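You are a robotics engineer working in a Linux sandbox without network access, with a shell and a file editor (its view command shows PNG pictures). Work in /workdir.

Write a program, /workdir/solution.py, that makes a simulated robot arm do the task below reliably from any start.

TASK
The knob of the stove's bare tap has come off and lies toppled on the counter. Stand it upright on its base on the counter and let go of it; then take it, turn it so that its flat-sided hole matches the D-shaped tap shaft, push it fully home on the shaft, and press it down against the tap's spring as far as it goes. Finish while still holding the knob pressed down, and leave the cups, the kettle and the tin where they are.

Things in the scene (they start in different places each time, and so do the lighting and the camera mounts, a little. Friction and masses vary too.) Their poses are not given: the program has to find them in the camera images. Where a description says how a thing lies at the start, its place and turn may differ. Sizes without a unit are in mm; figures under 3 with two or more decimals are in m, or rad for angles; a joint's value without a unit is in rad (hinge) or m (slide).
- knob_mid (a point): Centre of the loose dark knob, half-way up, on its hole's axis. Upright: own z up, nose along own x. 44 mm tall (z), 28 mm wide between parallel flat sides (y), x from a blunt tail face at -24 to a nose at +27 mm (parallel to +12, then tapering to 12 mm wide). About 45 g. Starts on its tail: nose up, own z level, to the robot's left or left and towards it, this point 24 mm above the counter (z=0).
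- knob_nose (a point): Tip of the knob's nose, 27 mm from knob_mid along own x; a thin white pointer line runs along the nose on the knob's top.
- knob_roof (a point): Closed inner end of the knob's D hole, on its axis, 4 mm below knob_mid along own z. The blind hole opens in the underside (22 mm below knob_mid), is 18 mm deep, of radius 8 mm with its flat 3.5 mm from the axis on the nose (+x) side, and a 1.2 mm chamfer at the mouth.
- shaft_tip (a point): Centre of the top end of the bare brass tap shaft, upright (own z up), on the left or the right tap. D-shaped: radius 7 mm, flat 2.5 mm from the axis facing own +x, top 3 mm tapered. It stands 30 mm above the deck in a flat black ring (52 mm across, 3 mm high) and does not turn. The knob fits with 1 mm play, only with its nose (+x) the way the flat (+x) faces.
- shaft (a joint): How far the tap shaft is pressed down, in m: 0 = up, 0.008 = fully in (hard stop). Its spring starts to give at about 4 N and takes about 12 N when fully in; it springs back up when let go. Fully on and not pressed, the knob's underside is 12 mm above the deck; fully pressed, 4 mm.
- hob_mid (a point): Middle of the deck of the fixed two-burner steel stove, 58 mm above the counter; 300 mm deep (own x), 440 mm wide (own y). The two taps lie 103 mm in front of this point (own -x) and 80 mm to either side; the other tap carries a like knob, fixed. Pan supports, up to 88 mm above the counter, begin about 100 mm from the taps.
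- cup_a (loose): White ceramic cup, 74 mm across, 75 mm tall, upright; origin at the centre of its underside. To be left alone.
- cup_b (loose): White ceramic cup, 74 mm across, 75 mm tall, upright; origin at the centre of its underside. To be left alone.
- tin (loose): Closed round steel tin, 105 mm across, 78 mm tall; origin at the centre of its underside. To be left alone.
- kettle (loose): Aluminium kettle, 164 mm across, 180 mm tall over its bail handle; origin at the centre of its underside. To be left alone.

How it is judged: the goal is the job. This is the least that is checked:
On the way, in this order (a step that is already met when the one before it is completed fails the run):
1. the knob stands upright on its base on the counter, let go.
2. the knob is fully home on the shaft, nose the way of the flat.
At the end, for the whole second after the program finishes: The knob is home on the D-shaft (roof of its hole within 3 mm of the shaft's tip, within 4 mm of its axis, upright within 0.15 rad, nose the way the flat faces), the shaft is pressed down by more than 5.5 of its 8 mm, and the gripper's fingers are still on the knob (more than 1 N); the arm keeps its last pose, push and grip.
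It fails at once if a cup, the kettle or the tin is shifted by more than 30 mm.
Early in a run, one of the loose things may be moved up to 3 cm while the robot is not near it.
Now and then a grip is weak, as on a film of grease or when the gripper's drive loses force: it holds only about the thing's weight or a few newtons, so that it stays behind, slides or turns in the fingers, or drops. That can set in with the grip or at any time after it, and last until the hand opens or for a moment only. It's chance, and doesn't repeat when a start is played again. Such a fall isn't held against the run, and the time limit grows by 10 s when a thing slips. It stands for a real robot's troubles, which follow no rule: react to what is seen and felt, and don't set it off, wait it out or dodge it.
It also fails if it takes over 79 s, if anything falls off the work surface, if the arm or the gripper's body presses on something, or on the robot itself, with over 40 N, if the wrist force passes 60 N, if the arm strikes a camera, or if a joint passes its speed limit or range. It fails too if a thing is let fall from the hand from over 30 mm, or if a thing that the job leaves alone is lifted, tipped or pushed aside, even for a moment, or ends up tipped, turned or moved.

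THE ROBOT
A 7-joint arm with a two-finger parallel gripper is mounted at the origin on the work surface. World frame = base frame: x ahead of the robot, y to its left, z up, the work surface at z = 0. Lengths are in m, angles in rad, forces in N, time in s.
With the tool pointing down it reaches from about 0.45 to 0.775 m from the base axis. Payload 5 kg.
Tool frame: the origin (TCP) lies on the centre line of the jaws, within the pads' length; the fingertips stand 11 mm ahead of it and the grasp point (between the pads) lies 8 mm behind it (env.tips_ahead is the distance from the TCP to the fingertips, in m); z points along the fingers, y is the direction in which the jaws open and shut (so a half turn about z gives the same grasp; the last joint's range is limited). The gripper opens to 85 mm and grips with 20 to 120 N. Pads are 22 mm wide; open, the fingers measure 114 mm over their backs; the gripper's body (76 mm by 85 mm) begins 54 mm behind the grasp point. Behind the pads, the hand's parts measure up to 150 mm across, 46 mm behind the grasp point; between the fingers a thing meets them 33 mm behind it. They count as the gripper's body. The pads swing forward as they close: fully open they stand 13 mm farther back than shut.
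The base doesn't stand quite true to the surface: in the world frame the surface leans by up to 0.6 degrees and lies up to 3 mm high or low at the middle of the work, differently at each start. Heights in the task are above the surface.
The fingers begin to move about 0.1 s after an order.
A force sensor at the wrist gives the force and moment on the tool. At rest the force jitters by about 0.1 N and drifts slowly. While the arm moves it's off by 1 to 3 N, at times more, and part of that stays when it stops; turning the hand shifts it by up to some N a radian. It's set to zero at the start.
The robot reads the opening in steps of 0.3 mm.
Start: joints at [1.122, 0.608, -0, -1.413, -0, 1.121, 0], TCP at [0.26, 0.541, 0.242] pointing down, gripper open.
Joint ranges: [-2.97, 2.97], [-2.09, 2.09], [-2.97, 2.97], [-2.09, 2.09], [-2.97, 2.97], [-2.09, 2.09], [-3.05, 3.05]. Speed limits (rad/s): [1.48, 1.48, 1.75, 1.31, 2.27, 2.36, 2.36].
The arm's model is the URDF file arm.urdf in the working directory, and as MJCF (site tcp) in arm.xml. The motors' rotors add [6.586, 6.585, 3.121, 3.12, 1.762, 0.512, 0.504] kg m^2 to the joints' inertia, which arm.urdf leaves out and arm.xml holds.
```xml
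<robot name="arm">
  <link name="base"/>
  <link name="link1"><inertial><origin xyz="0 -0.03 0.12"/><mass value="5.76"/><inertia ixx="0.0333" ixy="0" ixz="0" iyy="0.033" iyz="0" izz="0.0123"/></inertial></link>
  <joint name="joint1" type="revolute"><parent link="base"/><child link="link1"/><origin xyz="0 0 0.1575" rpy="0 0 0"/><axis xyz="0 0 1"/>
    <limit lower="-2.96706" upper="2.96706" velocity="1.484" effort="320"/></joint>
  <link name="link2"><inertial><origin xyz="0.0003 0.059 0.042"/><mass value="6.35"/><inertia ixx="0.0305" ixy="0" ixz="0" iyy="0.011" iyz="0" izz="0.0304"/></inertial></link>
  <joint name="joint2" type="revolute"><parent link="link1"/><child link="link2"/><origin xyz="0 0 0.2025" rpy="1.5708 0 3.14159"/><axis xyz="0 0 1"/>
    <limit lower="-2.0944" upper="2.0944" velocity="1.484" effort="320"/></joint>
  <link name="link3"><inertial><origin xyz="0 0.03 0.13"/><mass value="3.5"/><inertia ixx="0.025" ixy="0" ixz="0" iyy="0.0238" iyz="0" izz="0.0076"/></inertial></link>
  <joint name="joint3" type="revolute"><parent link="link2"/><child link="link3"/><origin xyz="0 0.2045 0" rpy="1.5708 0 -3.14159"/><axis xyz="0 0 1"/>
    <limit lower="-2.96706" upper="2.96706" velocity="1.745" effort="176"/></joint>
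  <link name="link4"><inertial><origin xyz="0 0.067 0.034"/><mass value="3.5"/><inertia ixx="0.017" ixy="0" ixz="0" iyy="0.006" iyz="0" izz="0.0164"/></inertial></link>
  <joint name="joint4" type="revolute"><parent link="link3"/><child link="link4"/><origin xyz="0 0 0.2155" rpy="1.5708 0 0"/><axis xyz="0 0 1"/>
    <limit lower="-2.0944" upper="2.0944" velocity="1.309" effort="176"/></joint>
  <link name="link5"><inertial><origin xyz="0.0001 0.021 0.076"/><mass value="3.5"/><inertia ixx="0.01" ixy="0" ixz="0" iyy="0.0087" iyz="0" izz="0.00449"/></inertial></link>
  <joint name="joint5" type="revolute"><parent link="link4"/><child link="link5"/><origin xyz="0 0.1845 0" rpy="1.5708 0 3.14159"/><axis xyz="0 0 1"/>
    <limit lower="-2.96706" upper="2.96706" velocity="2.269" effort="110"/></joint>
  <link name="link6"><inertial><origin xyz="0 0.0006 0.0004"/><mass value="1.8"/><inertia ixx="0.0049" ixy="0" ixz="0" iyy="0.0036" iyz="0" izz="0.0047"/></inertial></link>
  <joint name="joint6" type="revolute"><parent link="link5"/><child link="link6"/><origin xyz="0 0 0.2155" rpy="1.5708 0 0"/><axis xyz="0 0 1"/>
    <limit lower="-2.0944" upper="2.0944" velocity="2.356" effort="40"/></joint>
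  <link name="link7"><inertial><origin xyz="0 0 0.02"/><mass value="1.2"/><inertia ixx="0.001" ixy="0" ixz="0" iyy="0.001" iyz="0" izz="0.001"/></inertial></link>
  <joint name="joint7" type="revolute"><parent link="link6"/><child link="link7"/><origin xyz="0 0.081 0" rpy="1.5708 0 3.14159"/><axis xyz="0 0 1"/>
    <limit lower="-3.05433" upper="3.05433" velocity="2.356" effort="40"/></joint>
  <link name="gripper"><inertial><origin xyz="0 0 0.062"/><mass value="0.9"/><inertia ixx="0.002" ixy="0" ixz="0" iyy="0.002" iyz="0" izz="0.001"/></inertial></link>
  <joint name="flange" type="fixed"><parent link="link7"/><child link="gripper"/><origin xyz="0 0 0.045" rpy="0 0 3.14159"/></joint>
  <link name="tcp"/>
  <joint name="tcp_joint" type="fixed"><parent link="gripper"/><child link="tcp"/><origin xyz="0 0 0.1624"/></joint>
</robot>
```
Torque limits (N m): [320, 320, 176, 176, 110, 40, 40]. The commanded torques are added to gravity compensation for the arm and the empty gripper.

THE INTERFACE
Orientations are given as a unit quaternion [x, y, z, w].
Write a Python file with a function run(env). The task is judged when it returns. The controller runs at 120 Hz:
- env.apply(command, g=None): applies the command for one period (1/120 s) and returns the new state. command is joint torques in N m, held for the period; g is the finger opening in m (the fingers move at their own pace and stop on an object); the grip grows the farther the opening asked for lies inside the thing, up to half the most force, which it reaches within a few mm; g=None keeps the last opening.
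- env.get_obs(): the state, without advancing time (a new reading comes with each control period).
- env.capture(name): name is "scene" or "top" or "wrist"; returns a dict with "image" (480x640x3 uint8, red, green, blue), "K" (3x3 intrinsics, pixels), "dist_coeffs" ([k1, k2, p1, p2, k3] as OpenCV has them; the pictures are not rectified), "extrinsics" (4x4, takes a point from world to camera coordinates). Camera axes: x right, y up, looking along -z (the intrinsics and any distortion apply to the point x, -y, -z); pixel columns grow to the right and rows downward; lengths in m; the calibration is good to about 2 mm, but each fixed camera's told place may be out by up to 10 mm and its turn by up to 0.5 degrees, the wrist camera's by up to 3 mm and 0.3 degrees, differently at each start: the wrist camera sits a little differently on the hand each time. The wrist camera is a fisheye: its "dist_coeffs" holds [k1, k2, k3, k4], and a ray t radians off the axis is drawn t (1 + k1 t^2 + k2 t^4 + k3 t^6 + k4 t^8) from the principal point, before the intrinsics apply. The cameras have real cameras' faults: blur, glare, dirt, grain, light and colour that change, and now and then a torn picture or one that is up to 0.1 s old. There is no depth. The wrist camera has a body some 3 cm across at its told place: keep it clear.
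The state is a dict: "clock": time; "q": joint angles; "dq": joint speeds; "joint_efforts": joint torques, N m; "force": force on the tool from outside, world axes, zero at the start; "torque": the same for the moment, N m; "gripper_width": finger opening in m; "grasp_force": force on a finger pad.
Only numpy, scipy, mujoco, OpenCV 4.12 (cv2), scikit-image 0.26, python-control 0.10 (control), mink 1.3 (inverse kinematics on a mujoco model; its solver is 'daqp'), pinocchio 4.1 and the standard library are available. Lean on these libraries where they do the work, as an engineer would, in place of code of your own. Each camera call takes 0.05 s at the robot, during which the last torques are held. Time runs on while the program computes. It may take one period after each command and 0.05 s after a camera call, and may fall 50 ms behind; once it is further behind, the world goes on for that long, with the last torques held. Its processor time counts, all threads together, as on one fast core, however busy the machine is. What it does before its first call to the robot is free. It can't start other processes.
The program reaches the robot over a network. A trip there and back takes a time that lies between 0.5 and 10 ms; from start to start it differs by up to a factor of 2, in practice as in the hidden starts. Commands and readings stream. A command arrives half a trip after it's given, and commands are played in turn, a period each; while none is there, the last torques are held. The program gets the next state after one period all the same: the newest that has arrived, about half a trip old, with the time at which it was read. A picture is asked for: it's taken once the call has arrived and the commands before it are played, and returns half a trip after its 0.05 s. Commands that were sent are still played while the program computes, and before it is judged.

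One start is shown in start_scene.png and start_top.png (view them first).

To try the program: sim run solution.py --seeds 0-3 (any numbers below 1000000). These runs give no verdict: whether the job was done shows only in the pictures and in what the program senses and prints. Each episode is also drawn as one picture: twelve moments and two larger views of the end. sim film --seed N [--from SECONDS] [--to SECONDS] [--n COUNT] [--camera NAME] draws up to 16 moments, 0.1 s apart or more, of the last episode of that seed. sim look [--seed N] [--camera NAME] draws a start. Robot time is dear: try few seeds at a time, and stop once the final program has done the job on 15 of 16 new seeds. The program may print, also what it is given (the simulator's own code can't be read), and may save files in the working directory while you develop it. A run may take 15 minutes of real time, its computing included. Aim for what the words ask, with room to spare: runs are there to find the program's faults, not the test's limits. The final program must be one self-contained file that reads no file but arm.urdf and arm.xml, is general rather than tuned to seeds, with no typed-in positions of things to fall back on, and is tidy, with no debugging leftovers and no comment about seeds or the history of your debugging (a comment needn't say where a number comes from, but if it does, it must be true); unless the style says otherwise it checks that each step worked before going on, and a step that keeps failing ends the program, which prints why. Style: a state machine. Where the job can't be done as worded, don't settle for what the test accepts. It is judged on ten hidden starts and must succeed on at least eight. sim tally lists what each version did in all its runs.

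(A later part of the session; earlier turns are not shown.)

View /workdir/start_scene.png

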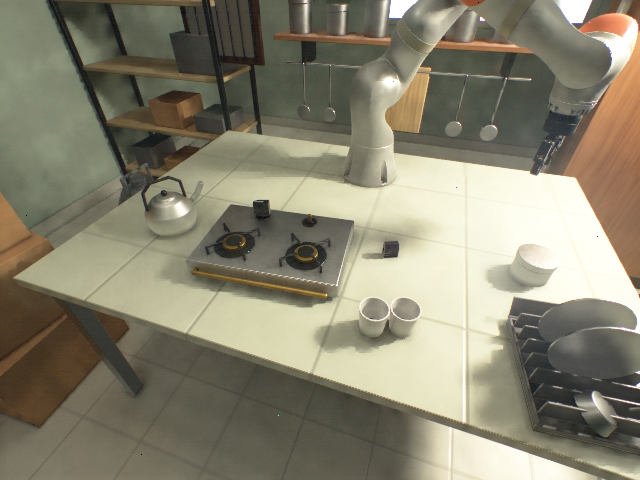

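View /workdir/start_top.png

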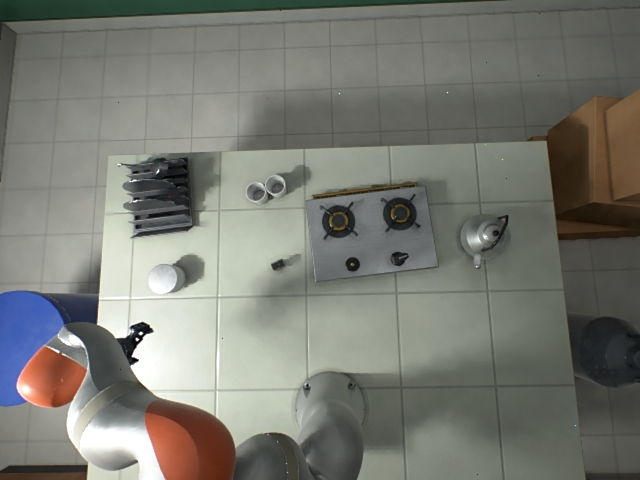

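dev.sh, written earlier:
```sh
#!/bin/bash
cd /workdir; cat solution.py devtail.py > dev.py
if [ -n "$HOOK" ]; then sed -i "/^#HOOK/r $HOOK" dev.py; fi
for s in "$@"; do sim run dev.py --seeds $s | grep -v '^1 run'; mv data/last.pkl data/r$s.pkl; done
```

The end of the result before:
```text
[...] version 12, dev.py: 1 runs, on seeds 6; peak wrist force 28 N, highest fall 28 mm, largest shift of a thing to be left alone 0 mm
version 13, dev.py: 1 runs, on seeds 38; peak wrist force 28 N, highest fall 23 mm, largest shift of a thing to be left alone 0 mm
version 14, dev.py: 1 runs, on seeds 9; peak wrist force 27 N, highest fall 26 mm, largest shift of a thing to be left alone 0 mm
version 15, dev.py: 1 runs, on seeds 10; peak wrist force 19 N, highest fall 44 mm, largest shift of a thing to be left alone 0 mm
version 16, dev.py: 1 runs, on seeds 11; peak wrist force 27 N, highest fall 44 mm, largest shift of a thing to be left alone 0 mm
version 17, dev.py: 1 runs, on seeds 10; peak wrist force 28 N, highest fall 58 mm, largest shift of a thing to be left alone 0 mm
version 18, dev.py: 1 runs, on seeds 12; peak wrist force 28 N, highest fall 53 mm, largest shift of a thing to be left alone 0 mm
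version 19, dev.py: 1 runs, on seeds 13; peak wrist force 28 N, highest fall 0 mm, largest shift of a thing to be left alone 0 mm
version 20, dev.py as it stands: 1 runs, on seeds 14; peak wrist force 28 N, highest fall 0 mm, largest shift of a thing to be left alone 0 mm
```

```bash
cd /workdir; python - <<'E'
import sys;sys.path.insert(0,'/tmp')
from ed import Ed
r=Ed()
r("CUP, TIN = (0.037, 0.075), (0.0525, 0.078)\nKETTLE_HEIGHT = 0.18\n","CUP, TIN, KETTLE = (0.037, 0.075), (0.0525, 0.078), (0.082, 0.180)\n")
r("inwards, KETTLE_HEIGHT)","inwards, KETTLE[1])")
r("def likeliest(",'''def find_kettle(views, allowed, tick):
    """The likeliest place of the kettle, by the edge of its belly and the many edges within."""
    score = 0
    for view in views:
        tick()
        field = edge_field(view.plan(BENCH, 0.03), 0.8, 0.02, signed=False)
        belly = outline_score(field, BENCH, [circle(KETTLE[0])], signed=False)
        score += cv2.dilate(belly, BENCH.disc(0.01)) + cv2.blur(np.linalg.norm(field, axis=-1), (21, 21))
    return BENCH.peak(score * allowed)[1]


def likeliest(''')
r("self.stove = self.taps = self.first_views = None","self.stove = self.taps = self.kettle = self.first_views = None")
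r('"""Find the stove and its bare tap with the fixed cameras."""','"""Find the stove, its bare tap and the kettle with the fixed cameras."""')
r("        self.first_views = views\n","        self.kettle = find_kettle(views, ~self.on_deck(BENCH.xy, 0.06) & IN_FRONT & (REACH < 0.95), self.tick)\n        self.first_views = views\n")
r.s=r.s.replace("stove_heights","stove_and_kettle_heights")
r("        return heights\n","        heights[BENCH.distance(self.kettle) < KETTLE[0] + 0.03] = KETTLE[1]\n        return heights\n")
r("""        darkness, xy = BENCH.peak(""","""        spots[(BENCH.distance(self.kettle) < 0.2) & beside_stove] = 0  # its dark handle looks like the knob
        darkness, xy = BENCH.peak(""")
r.save()
t=open('/tmp/t8.py').read()
t=t.replace("((j.knob.p,(255,0,0)),","((j.kettle,(0,255,255)),(j.knob.p,(255,0,0)),").replace("    res=''","    res=str(j.kettle);k0=j.knob.p;j.wrong_spots=[k0]*3;j.search_knob();res+=str(j.knob.p[:2]);j.wrong_spots=[];j.search_knob()").replace("for a in (1.57,2.0,2.4,2.75)","for a in (2.0,)").replace("sheet(T,4)","sheet([cv2.resize(t,None,fx=.8,fy=.8) for t in T],5)")
open('/tmp/t8.py','w').write(t)
E
OMP_NUM_THREADS=1 OPENBLAS_NUM_THREADS=1 python /tmp/t8.py 0 48 | sort -n; awk 'length>120{print FNR}' solution.py
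```

View /tmp/T.png

```text
multiprocessing.pool.RemoteTraceback: 
"""
Traceback (most recent call last):
  File "/tmp/t8.py", line 13, in one
    j.survey();b=[bareness(j.bare_deck,place(j.stove,t)) for t in j.taps]
                           ^^^^^^^^^^^
AttributeError: 'Job' object has no attribute 'bare_deck'
"""

The above exception was the direct cause of the following exception:

Traceback (most recent call last):
  File "/tmp/t8.py", line 27, in <module>
    T=Pool(4).map(one,range(int(sys.argv[1]),int(sys.argv[2])));sheet([cv2.resize(t,None,fx=.8,fy=.8) for t in T],5)
AttributeError: 'Job' object has no attribute 'bare_deck'
```

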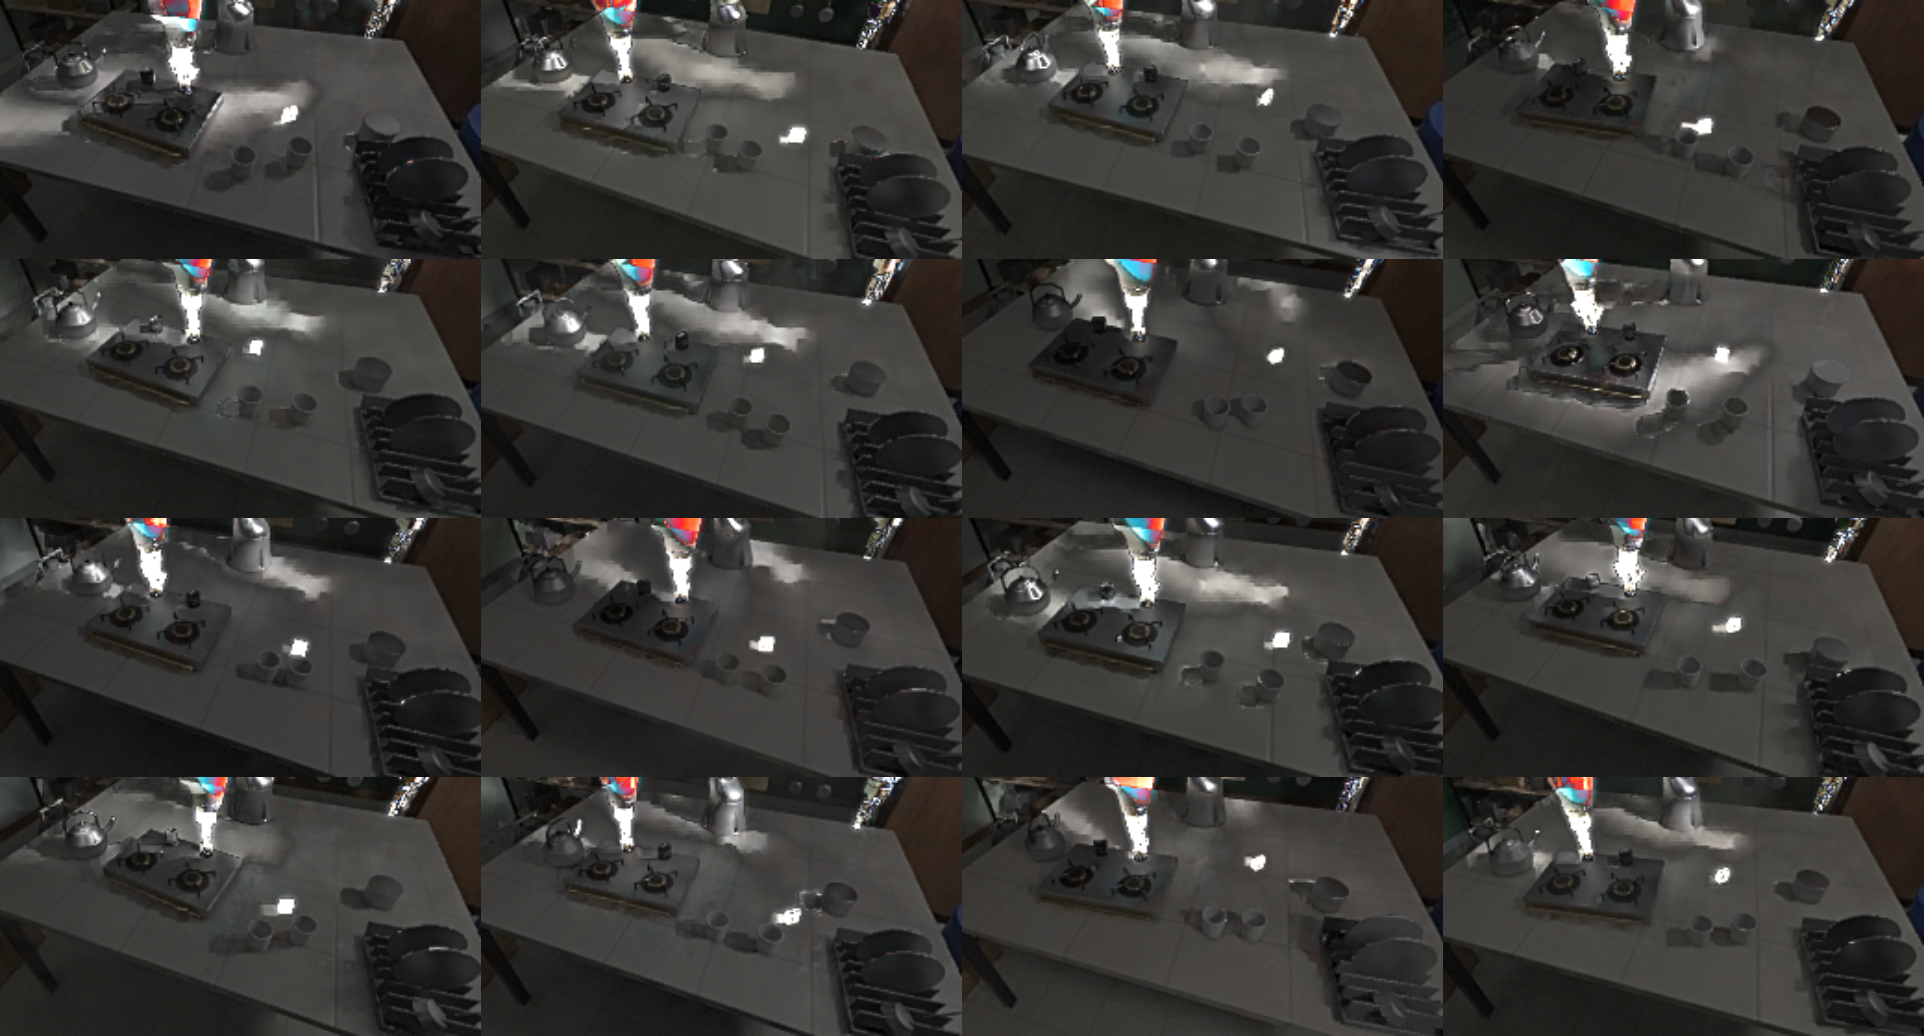

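```bash
cd /workdir; sed -i 's/bare_deck/first_views/g' /tmp/t8.py; export OMP_NUM_THREADS=1 OPENBLAS_NUM_THREADS=1; python /tmp/t8.py 0 48 | sort -n | cut -c1-100
cat > /tmp/t11.py <<'E'
import sys;sys.path.insert(0,'/tmp')
from off import *
from multiprocessing import Pool
import itertools
src=open('/tmp/t8.py').read();exec(src[src.index('class Env'):src.index('def one')])
def feats(s):
    j=Job(Env(pickle.load(open(f'data/s{s}.pkl','rb'))));j.arm.step=lambda *a:0;j.survey();F=[]
    for v in j.first_views:
        p=v.plan(BENCH,.03);u=edge_field(p,.8,.02,False);f=edge_field(p,.8,.02)
        F+=[cv2.dilate(outline_score(u,BENCH,[circle(.082)],False),BENCH.disc(.01)),cv2.dilate(outline_score(f,BENCH,[circle(.082)]),BENCH.disc(.01)),cv2.blur(np.linalg.norm(u,axis=-1),(21,21))]
    return np.array(F),~j.on_deck(BENCH.xy,.06)&IN_FRONT&(REACH<.95)
D=Pool(4).map(feats,range(48));box=(BENCH.xy[...,1]<-.3)&(BENCH.xy[...,0]<.7);R=[]
for w in list(itertools.product((0,1),repeat=6))[1:]+[(2,0,1,0,0,1),(2,0,1,1,0,1),(2,0,1,1,0,0)]:
    M=[]
    for F,m in D:
        S=np.tensordot(w,F,1)*m;M.append(S[box].max()/S[~box].max())
    R.append((round(float(np.sort(M)[:3].mean()),2),w,np.sort(M)[:4]))
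for r in sorted(R,key=lambda r:-r[0])[:5]+[r for r in R if r[1]==(1,0,1,1,0,1)]: print(r)
E
python /tmp/t11.py
```

View /tmp/T.png

```text
0 [0.54 0.19] [0.7  0.45] [0.56 0.42] [ 0.52 -0.59][0.75 0.29] shift0.0
1 [0.52 0.11] [0.97 0.58] [0.54 0.26] [ 0.54 -0.56][0.48 0.25] roll0.0
2 [0.55 0.18] [1.24 0.59] [0.55 0.36] [ 0.53 -0.59][0.73 0.1 ] roll0.0
3 [0.6  0.11] [0.84 0.45] [0.58 0.35] [ 0.56 -0.59][0.78 0.07] shift0.0
4 [0.51 0.14] [1.04 0.6 ] [0.57 0.32] [ 0.46 -0.58][0.76 0.1 ] roll0.0
5 [0.53 0.23] [0.94 0.5 ] [0.52 0.23] [ 0.47 -0.58][0.7  0.14] roll0.0
6 [0.59 0.14] [0.79 0.61] [0.51 0.4 ] [ 0.54 -0.59][0.5  0.46] shift0.0
7 [0.53 0.1 ] [1.16 0.45] [0.42 0.22] [ 0.55 -0.64][0.78 0.14] roll0.0
8 [0.55 0.15] [1.17 0.48] [0.54 0.39] [ 0.48 -0.61][0.77 0.3 ] roll0.0
9 [0.47 0.14] [1.08 0.54] [0.46 0.27] [ 0.51 -0.6 ][0.77 0.11] roll0.0
10 [0.47 0.08] [1.12 0.42] [0.58 0.4 ] [ 0.52 -0.63][0.77 0.25] shift0.0
11 [0.5 0.1] [0.87 0.37] [0.4  0.33] [ 0.48 -0.58][0.74 0.16] roll0.0
12 [0.45 0.11] [0.9  0.64] [0.4 0.3] [ 0.52 -0.59][0.8  0.18] roll0.0
13 [0.48 0.11] [0.93 0.57] [0.47 0.22] [ 0.52 -0.58][0.78 0.18] roll0.0
14 [0.5  0.23] [1.16 0.61] [0.45 0.35] [ 0.45 -0.62][0.74 0.17] roll0.0
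15 [0.51 0.13] [1.17 0.49] [0.55 0.21] [ 0.55 -0.6 ][0.74 0.29] roll0.0
16 [0.44 0.15] [0.93 0.45] [0.49 0.22] [ 0.56 -0.59][0.71 0.12] roll0.0
17 [0.49 0.11] [1.03 0.5 ] [0.49 0.35] [ 0.58 -0.63][0.75 0.27] roll0.0
18 [0.47 0.12] [1.03 0.49] [0.47 0.38] [ 0.5  -0.57][0.71 0.26] shift0.0
19 [0.52 0.14] [1.05 0.45] [0.44 0.39] [ 0.57 -0.62][0.72 0.28] shift0.0
20 [0.61 0.09] [1.24 0.69] [0.39 0.27] [ 0.5  -0.66][0.69 0.3 ] roll0.0
21 [0.5  0.15] [0.77 0.36] [0.42 0.35] [ 0.53 -0.6 ][0.78 0.15] roll0.0
22 [0.58 0.14] [0.62 0.42] [0.39 0.19] [ 0.52 -0.62][ 0.76 -0.03] roll0.0
23 [0.58 0.17] [1.1  0.63] [0.57 0.23] [ 0.57 -0.6 ][0.78 0.1 ] roll0.0
24 [0.64 0.17] [1.38 0.6 ] [0.38 0.4 ] [ 0.47 -0.62][0.52 0.5 ] roll0.0
25 [0.44 0.12] [0.84 0.58] [0.54 0.14] [ 0.51 -0.61][0.69 0.3 ] roll0.0
26 [0.57 0.14] [1.24 0.53] [0.43 0.27] [ 0.51 -0.58][0.48 0.51] roll0.0
27 [0.47 0.11] [0.98 0.7 ] [0.45 0.24] [ 0.47 -0.61][0.79 0.23] roll0.0
28 [0.55 0.16] [1.1  0.71] [0.58 0.37] [ 0.6  -0.58][ 0.81 -0.02] shift0.0
29 [0.48 0.21] [1.03 0.52] [0.53 0.17] [ 0.51 -0.59][0.76 0.34] roll0.0
30 [0.55 0.11] [1.2  0.49] [0.41 0.39] [ 0.51 -0.64][0.71 0.25] roll0.0
31 [0.5  0.16] [1.1  0.45] [0.54 0.29] [ 0.54 -0.61][0.74 0.29] roll0.0
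32 [0.53 0.12] [0.89 0.5 ] [0.54 0.23] [ 0.53 -0.58][0.78 0.09] roll0.0
33 [0.52 0.09] [1.31 0.5 ] [0.57 0.29] [ 0.56 -0.58][0.77 0.14] roll0.0
34 [0.63 0.26] [1.06 0.54] [0.39 0.31] [0.77 0.54][ 0.43 -0.71] roll0.0
35 [0.52 0.09] [1.12 0.47] [0.49 0.14] [ 0.46 -0.58][0.75 0.11] roll0.0
36 [0.46 0.11] [1.11 0.5 ] [0.66 0.22] [ 0.46 -0.64][0.46 0.47] shift0.0
37 [0.5  0.09] [0.99 0.47] [0.55 0.32] [0.7  0.54][0.76 0.3 ] roll0.0
38 [0.49 0.14] [0.98 0.67] [0.53 0.38] [ 0.47 -0.62][0.72 0.33] shift0.0
39 [0.51 0.12] [1.18 0.53] [0.47 0.3 ] [ 0.55 -0.59][0.49 0.48] roll0.0
40 [0.46 0.11] [0.87 0.37] [0.41 0.28] [ 0.45 -0.66][0.7  0.29] roll0.0
41 [0.51 0.09] [1.05 0.5 ] [0.54 0.38] [ 0.51 -0.56][0.76 0.3 ] roll0.0
42 [0.54 0.11] [1.02 0.51] [0.54 0.21] [ 0.53 -0.59][0.71 0.32] roll0.0
43 [0.56 0.13] [1.29 0.46] [0.48 0.22] [ 0.49 -0.63][0.48 0.48] roll0.0
44 [0.44 0.15] [0.64 0.38] [0.56 0.21] [ 0.51 -0.58][0.75 0.12] roll0.0
45 [0.65 0.16] [1.17 0.45] [0.41 0.32] [ 0.52 -0.64][0.8  0.15] roll0.0
46 [0.57 0.11] [1.4  0.72] [0.42 0.22] [ 0.54 -0.6 ][0.71 0.28] roll0.0
47 [0.65 0.11] [1.11 0.72] [0.55 0.33] [ 0.5  -0.58][ 0.81 -0.03] roll0.0
(1.14, (2, 0, 1, 1, 0, 0), array([1.13, 1.14, 1.15, 1.16]))
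(1.1, (1, 0, 1, 0, 0, 0), array([1.  , 1.14, 1.15, 1.15]))
(1.08, (1, 0, 0, 0, 0, 0), array([1.  , 1.11, 1.12, 1.24]))
(1.07, (1, 1, 1, 0, 0, 0), array([1.02, 1.08, 1.09, 1.09]))
(1.07, (2, 0, 1, 0, 0, 1), array([1.  , 1.1 , 1.12, 1.13]))
(0.98, (1, 0, 1, 1, 0, 1), array([0.93, 0.98, 1.01, 1.03]))
```

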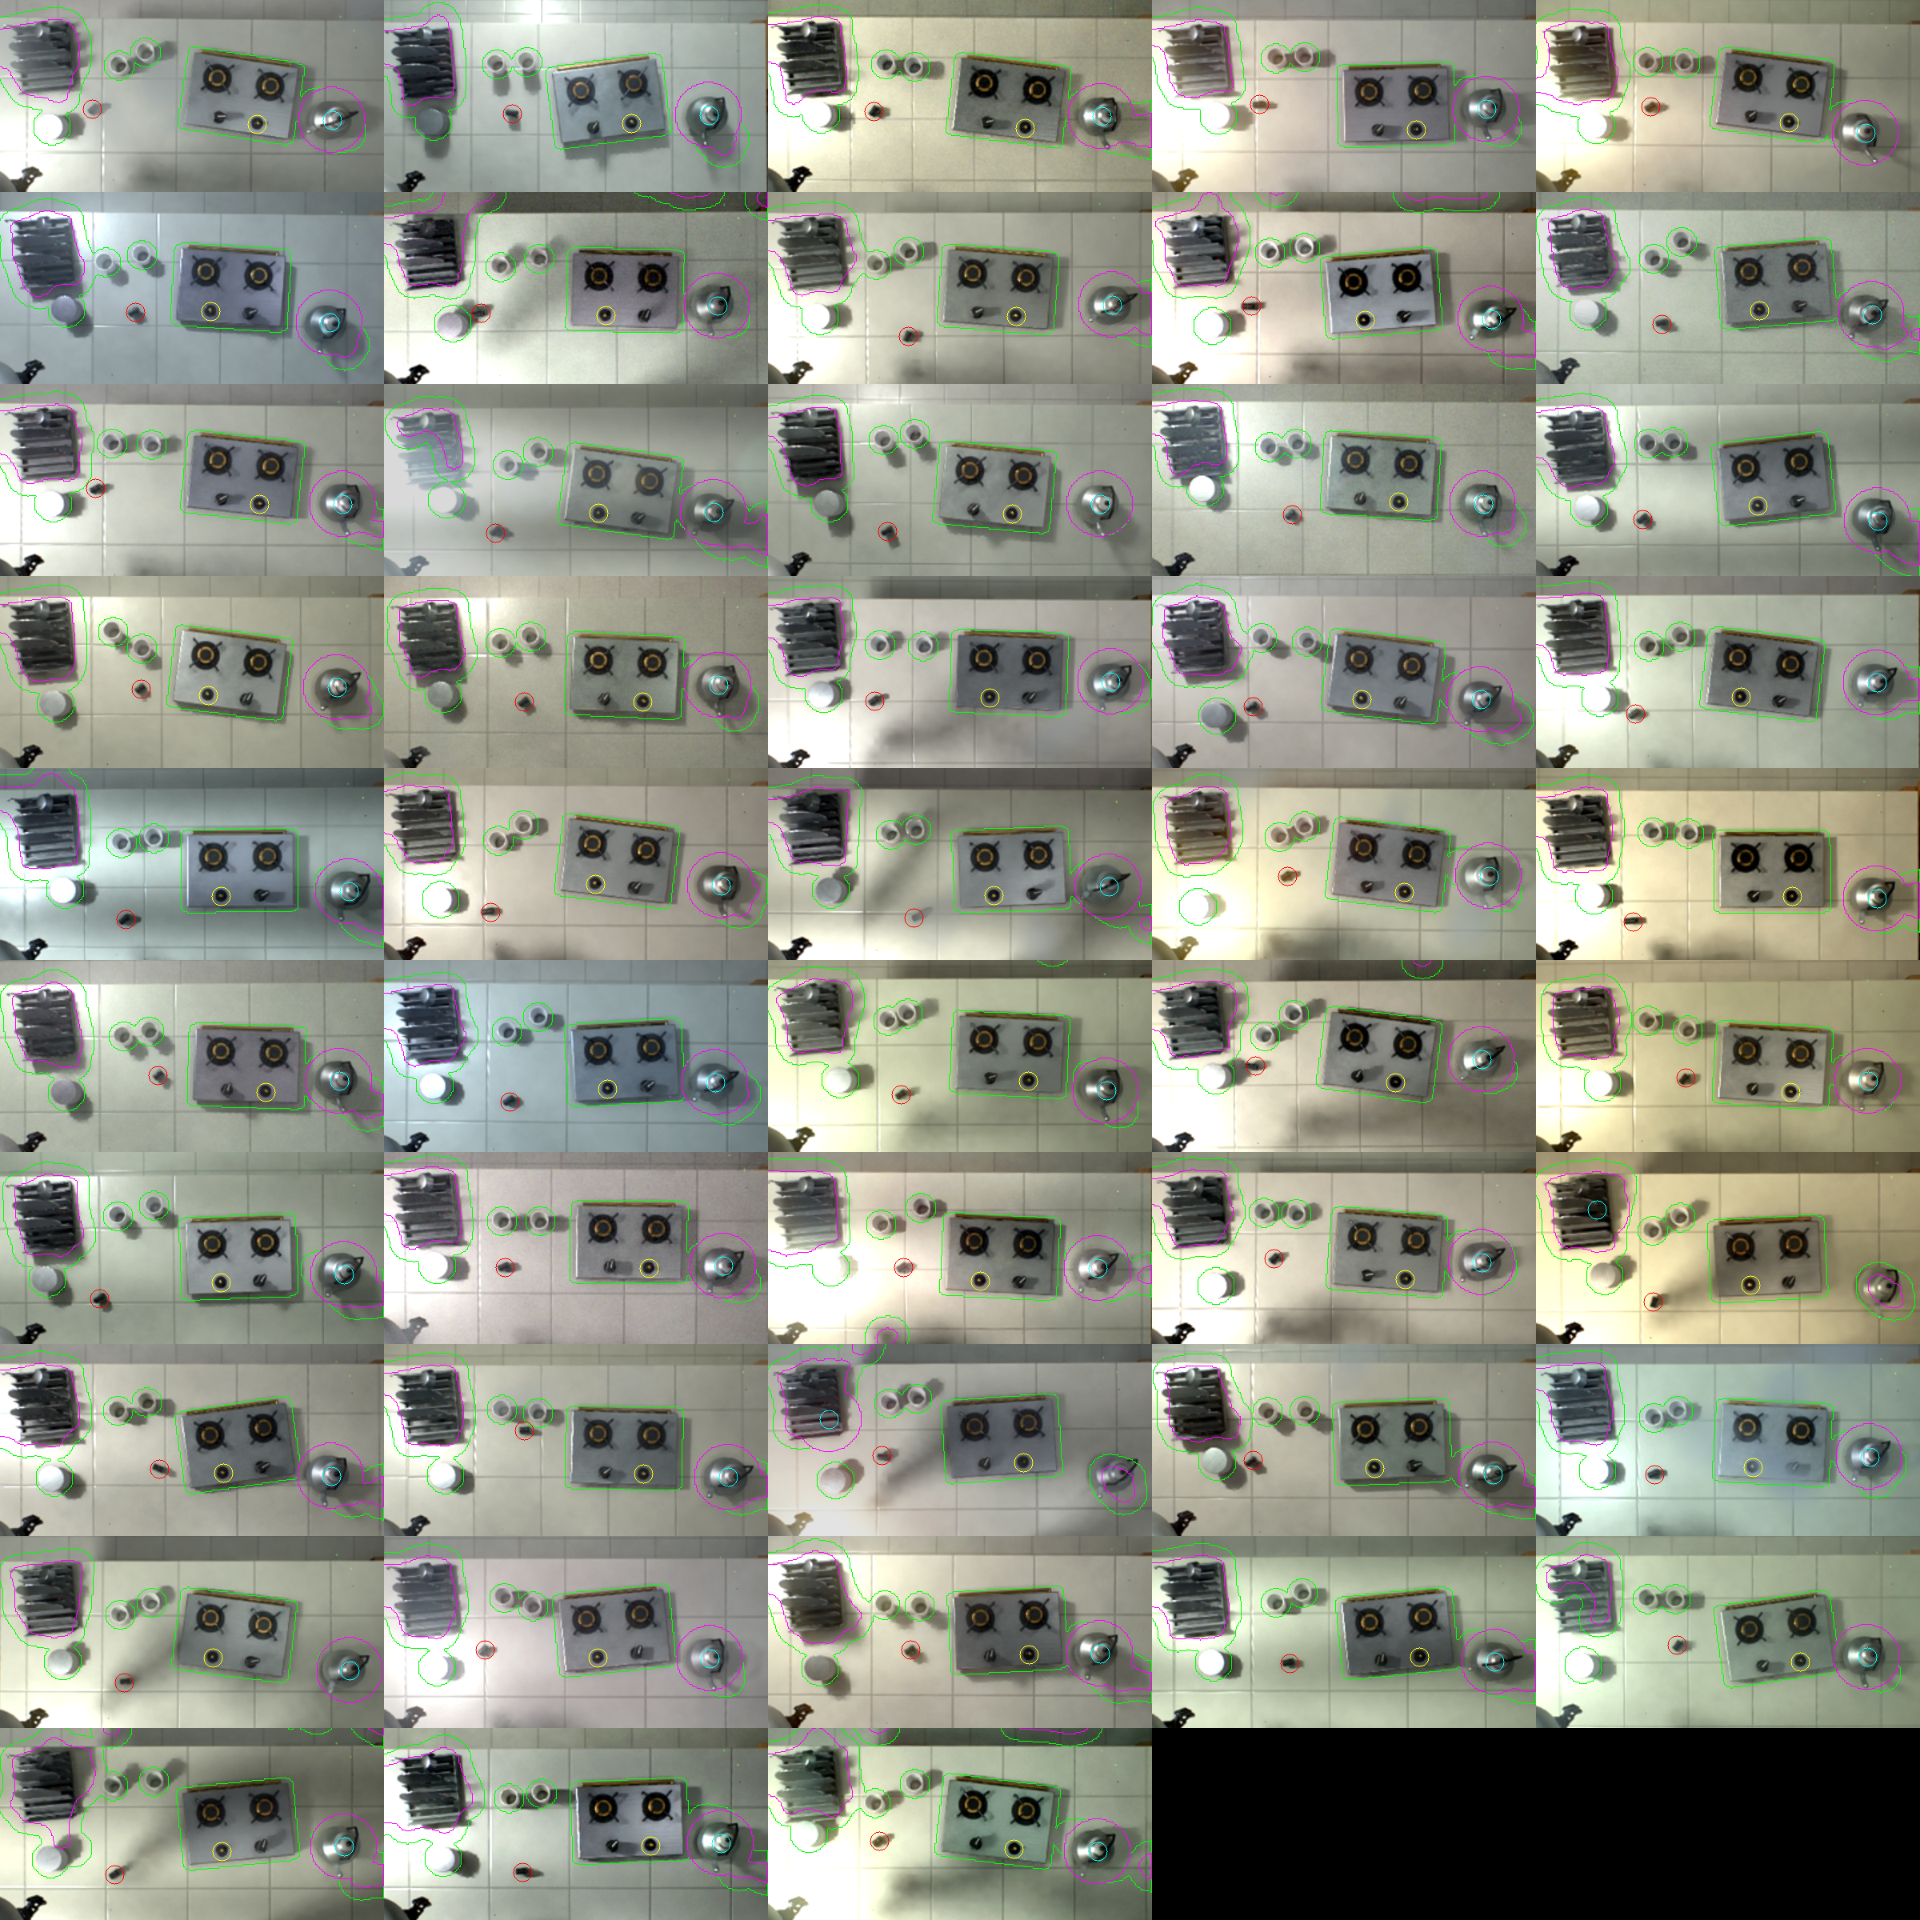

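```bash
cd /workdir; python - <<'E'
import sys;sys.path.insert(0,'/tmp')
from ed import Ed
r=Ed()
r.cut("    score = 0\n    for view in views:\n        tick()\n        field = edge_field(view.plan(BENCH, 0.03)","    return BENCH.peak(score * allowed)",'''    fields, bellies = [], []
    for view in views:
        tick()
        fields.append(edge_field(view.plan(BENCH, 0.03), 0.8, 0.02, signed=False))
        belly = outline_score(fields[-1], BENCH, [circle(KETTLE[0])], signed=False)
        bellies.append(cv2.dilate(belly, BENCH.disc(0.01)))
    score = 2 * bellies[0] + bellies[1] + cv2.blur(np.linalg.norm(fields[0], axis=-1), (21, 21))
''')
r("spots[(BENCH.distance(self.kettle) < 0.2) & beside_stove] = 0  #","spots[(BENCH.distance(self.kettle) < 0.17) & beside_stove] *= 0.4  #")
r.save()
E
export OMP_NUM_THREADS=1 OPENBLAS_NUM_THREADS=1; python /tmp/t8.py 0 48 | sed 's/\[ /[/g' | awk -F'[][]' '{split($8,k," "); if (k[2]>-0.5||k[2]<-0.7) bad++; n++} /NONE/{none++} END{print n" starts, kettle misplaced "bad+0", no plan "none+0}'
cat > /tmp/h.py <<'E'
_sk=Job.search_knob
def search_knob(self):
    r=_sk(self)
    if not hasattr(self,'forced'):
        self.forced=1; self.knob=resting(self.kettle+[0,-0.01],AS_TOPPLED,0); print('   FORCED look at kettle',self.kettle)
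    return r
Job.search_knob=search_knob
E
HOOK=/tmp/h.py ./dev.sh 6 | grep -v 'find_marks\|find_flat\|intersect'; sim tally | tail -1
```

```text
48 starts, kettle misplaced 0, no plan 0
seed 6: ran (53.25 s, 0.93 s of it while the program computed)
  peaks (forces smoothed over 0.04 s; joint_speed as a share of its limit): {'wrist_N': 27.27, 'joint_speed': 0.78}
  printed:
      0.3 s  survey
      1.6 s  measure_tap
      7.0 s  search_knob
       FORCED look at kettle [ 0.54 -0.59]
      7.9 s  measure_knob
                find_knob fit 0.19 ptr 0.0 [ 599.05 -574.88   27.52] up [ 1.  0. -0.] x [-0.  0.] z [-0.02  1.  ]
                find_knob fit 0.17 ptr 0.0 [ 593.2  -572.04   27.39] up [ 1.  0. -0.] x [0. 0.] z [0.42 0.91]
             failed: the wrist camera does not find the knob there
     16.1 s  stand_aside
     18.8 s  search_knob
     19.6 s  measure_knob
                find_knob fit 0.47 ptr 1.0 [535.74 414.02  25.6 ] up [ 1.  0. -0.] x [-0.  0.] z [-0.17  0.99]
     22.8 s  shift
     28.7 s  measure_knob
                find_knob fit 0.52 ptr 1.0 [479.24 273.96  25.89] up [ 1.  0. -0.] x [-0.  0.] z [-0.15  0.99]
     32.0 s  roll
     39.8 s  measure_knob
                find_knob fit 0.58 ptr 1.0 [480.11 272.06  24.71] up [0. 0. 1.] x [ 0.13 -0.99] z [0. 0.]
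     43.6 s  take
     46.7 s  carry
     49.2 s  fit_on_shaft
     50.1 s  press
             knob 24.3 of 26 mm down, slid 1.3 mm, 22.3 N felt, grip 62 N
     52.0 s  done: the knob is home and held pressed down
       final offset [0.11 0.16 0.4 ] F [ 0.2  -1.32 21.6 ] wrist mean 117 max gap 0.075
seed 6 drawn, picture: /workdir/pics/film_95_6.png
The program as it stands hasn't run.
```

```bash
cd /workdir; sim tally dev.py | tail -1; for b in 200-203 204-207 208-211 212-215; do sim run solution.py --seeds $b | grep '^seed.*\(ran\|stopped\)\|failed\|giving\|mm down\|done\|shift$\|Error'; done; sim tally solution.py | tail -1; python - <<'E'
import cv2,glob,numpy as np
B=[cv2.imread(glob.glob(f'pics/film_*_{s}.png')[-1])[850:1110,170:480] for s in range(200,216)]
cv2.imwrite('/tmp/W.png',np.vstack([np.hstack(B[i:i+4]) for i in range(0,16,4)]))
E
```

View /tmp/W.png

```text
version 22, dev.py as it stands: 1 runs, on seeds 6; peak wrist force 27 N, highest fall 0 mm, largest shift of a thing to be left alone 0 mm
seed 200: ran (51.8 s, 0.22 s of it while the program computed)
     11.2 s  shift
             failed: the grip is weak
             knob 25.1 of 26 mm down, slid 5.3 mm, 10.3 N felt, grip 66 N
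             failed: the knob is on the shaft, but not held fully down
             knob 23.3 of 26 mm down, slid 2.7 mm, 19.4 N felt, grip 64 N
     50.5 s  done: the knob is home and held pressed down
seed 201: ran (33.05 s, 0.12 s of it while the program computed)
             knob 26.5 of 26 mm down, slid -0.0 mm, 22.0 N felt, grip 62 N
     31.8 s  done: the knob is home and held pressed down
seed 202: ran (33.05 s, 0.11 s of it while the program computed)
             knob 26.3 of 26 mm down, slid -0.5 mm, 22.1 N felt, grip 62 N
     31.8 s  done: the knob is home and held pressed down
seed 203: ran (31.54 s, 0.1 s of it while the program computed)
             knob 25.7 of 26 mm down, slid -0.0 mm, 22.4 N felt, grip 62 N
     30.2 s  done: the knob is home and held pressed down
seed 204: ran (32.07 s, 0.16 s of it while the program computed)
             knob 26.3 of 26 mm down, slid -0.3 mm, 22.2 N felt, grip 62 N
     30.8 s  done: the knob is home and held pressed down
seed 205: ran (31.98 s, 0.12 s of it while the program computed)
             knob 25.5 of 26 mm down, slid -0.0 mm, 21.9 N felt, grip 62 N
     30.7 s  done: the knob is home and held pressed down
seed 206: ran (32.42 s, 0.11 s of it while the program computed)
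             knob 26.4 of 26 mm down, slid -0.5 mm, 21.9 N felt, grip 62 N
     31.1 s  done: the knob is home and held pressed down
seed 207: ran (32.6 s, 0.11 s of it while the program computed)
             knob 24.2 of 26 mm down, slid 1.3 mm, 22.2 N felt, grip 62 N
     31.3 s  done: the knob is home and held pressed down
seed 208: ran (32.83 s, 0.05 s of it while the program computed)
             knob 25.9 of 26 mm down, slid -0.2 mm, 22.2 N felt, grip 62 N
     31.5 s  done: the knob is home and held pressed down
seed 209: ran (33.17 s, 0.1 s of it while the program computed)
             knob 26.0 of 26 mm down, slid -0.3 mm, 22.2 N felt, grip 62 N
     31.9 s  done: the knob is home and held pressed down
seed 210: ran (42.94 s, 0.1 s of it while the program computed)
     11.6 s  shift
             knob 26.2 of 26 mm down, slid -0.5 mm, 22.1 N felt, grip 62 N
     41.6 s  done: the knob is home and held pressed down
seed 211: ran (40.43 s, 0.05 s of it while the program computed)
     11.1 s  shift
             knob 25.9 of 26 mm down, slid -0.0 mm, 22.3 N felt, grip 62 N
     39.1 s  done: the knob is home and held pressed down
seed 212: ran (33.16 s, 0.15 s of it while the program computed)
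             knob 25.7 of 26 mm down, slid 0.3 mm, 21.9 N felt, grip 62 N
     31.9 s  done: the knob is home and held pressed down
seed 213: ran (31.9 s, 0.22 s of it while the program computed)
             knob 25.3 of 26 mm down, slid 0.7 mm, 22.0 N felt, grip 62 N
     30.6 s  done: the knob is home and held pressed down
seed 214: ran (33.17 s, 0.27 s of it while the program computed)
             knob 25.1 of 26 mm down, slid -0.0 mm, 22.5 N felt, grip 62 N
     31.9 s  done: the knob is home and held pressed down
seed 215: ran (32.18 s, 0.32 s of it while the program computed)
             knob 26.4 of 26 mm down, slid -0.3 mm, 22.0 N felt, grip 62 N
     30.9 s  done: the knob is home and held pressed down
version 23, solution.py as it stands: 16 runs, on seeds 200-215; peak wrist force 28 N, highest fall 7 mm, largest shift of a thing to be left alone 0 mm
```

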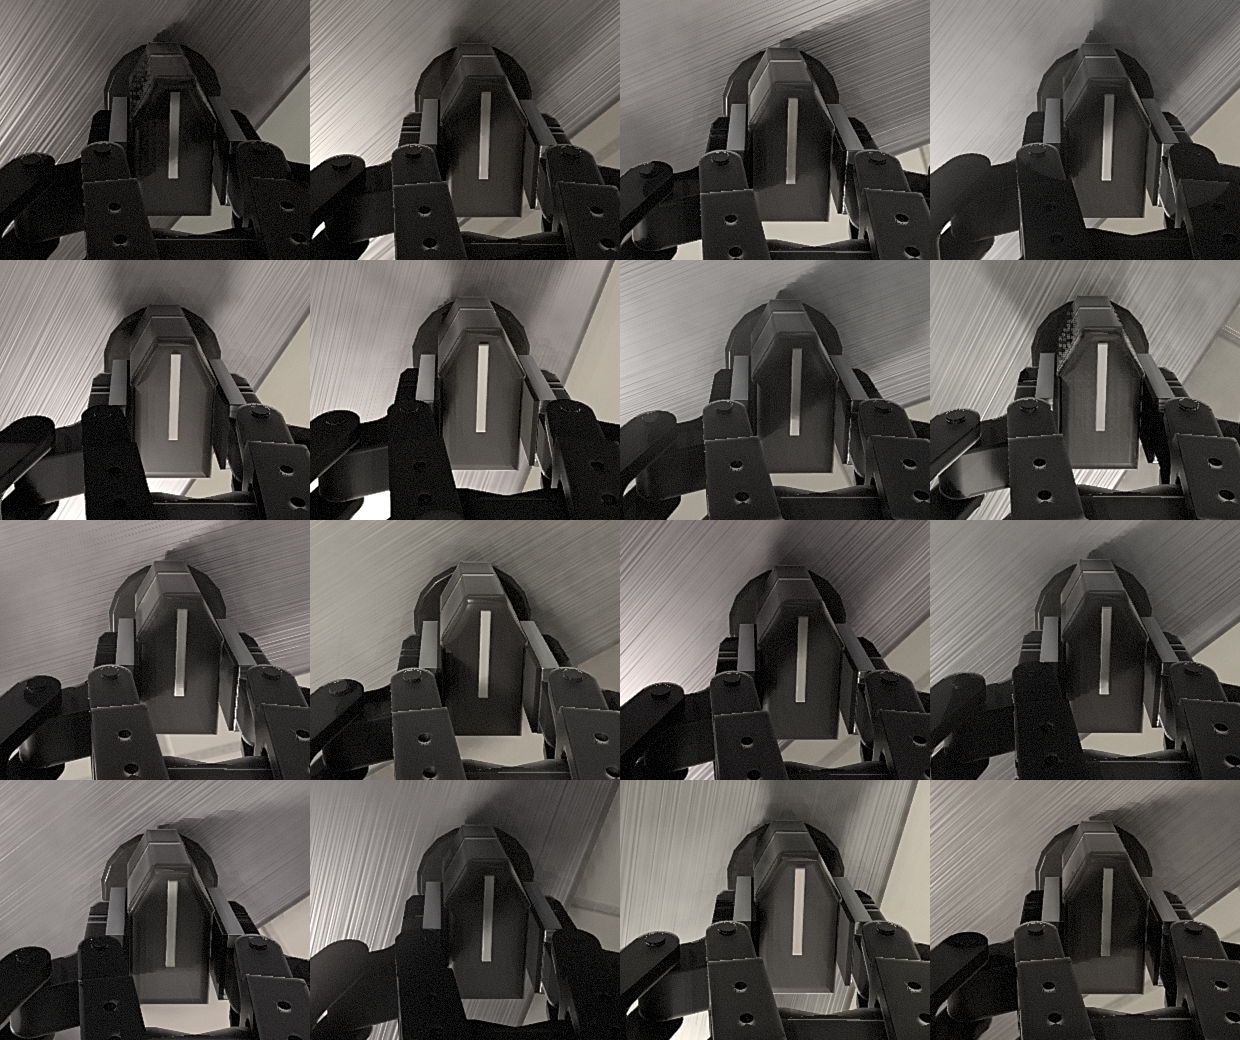

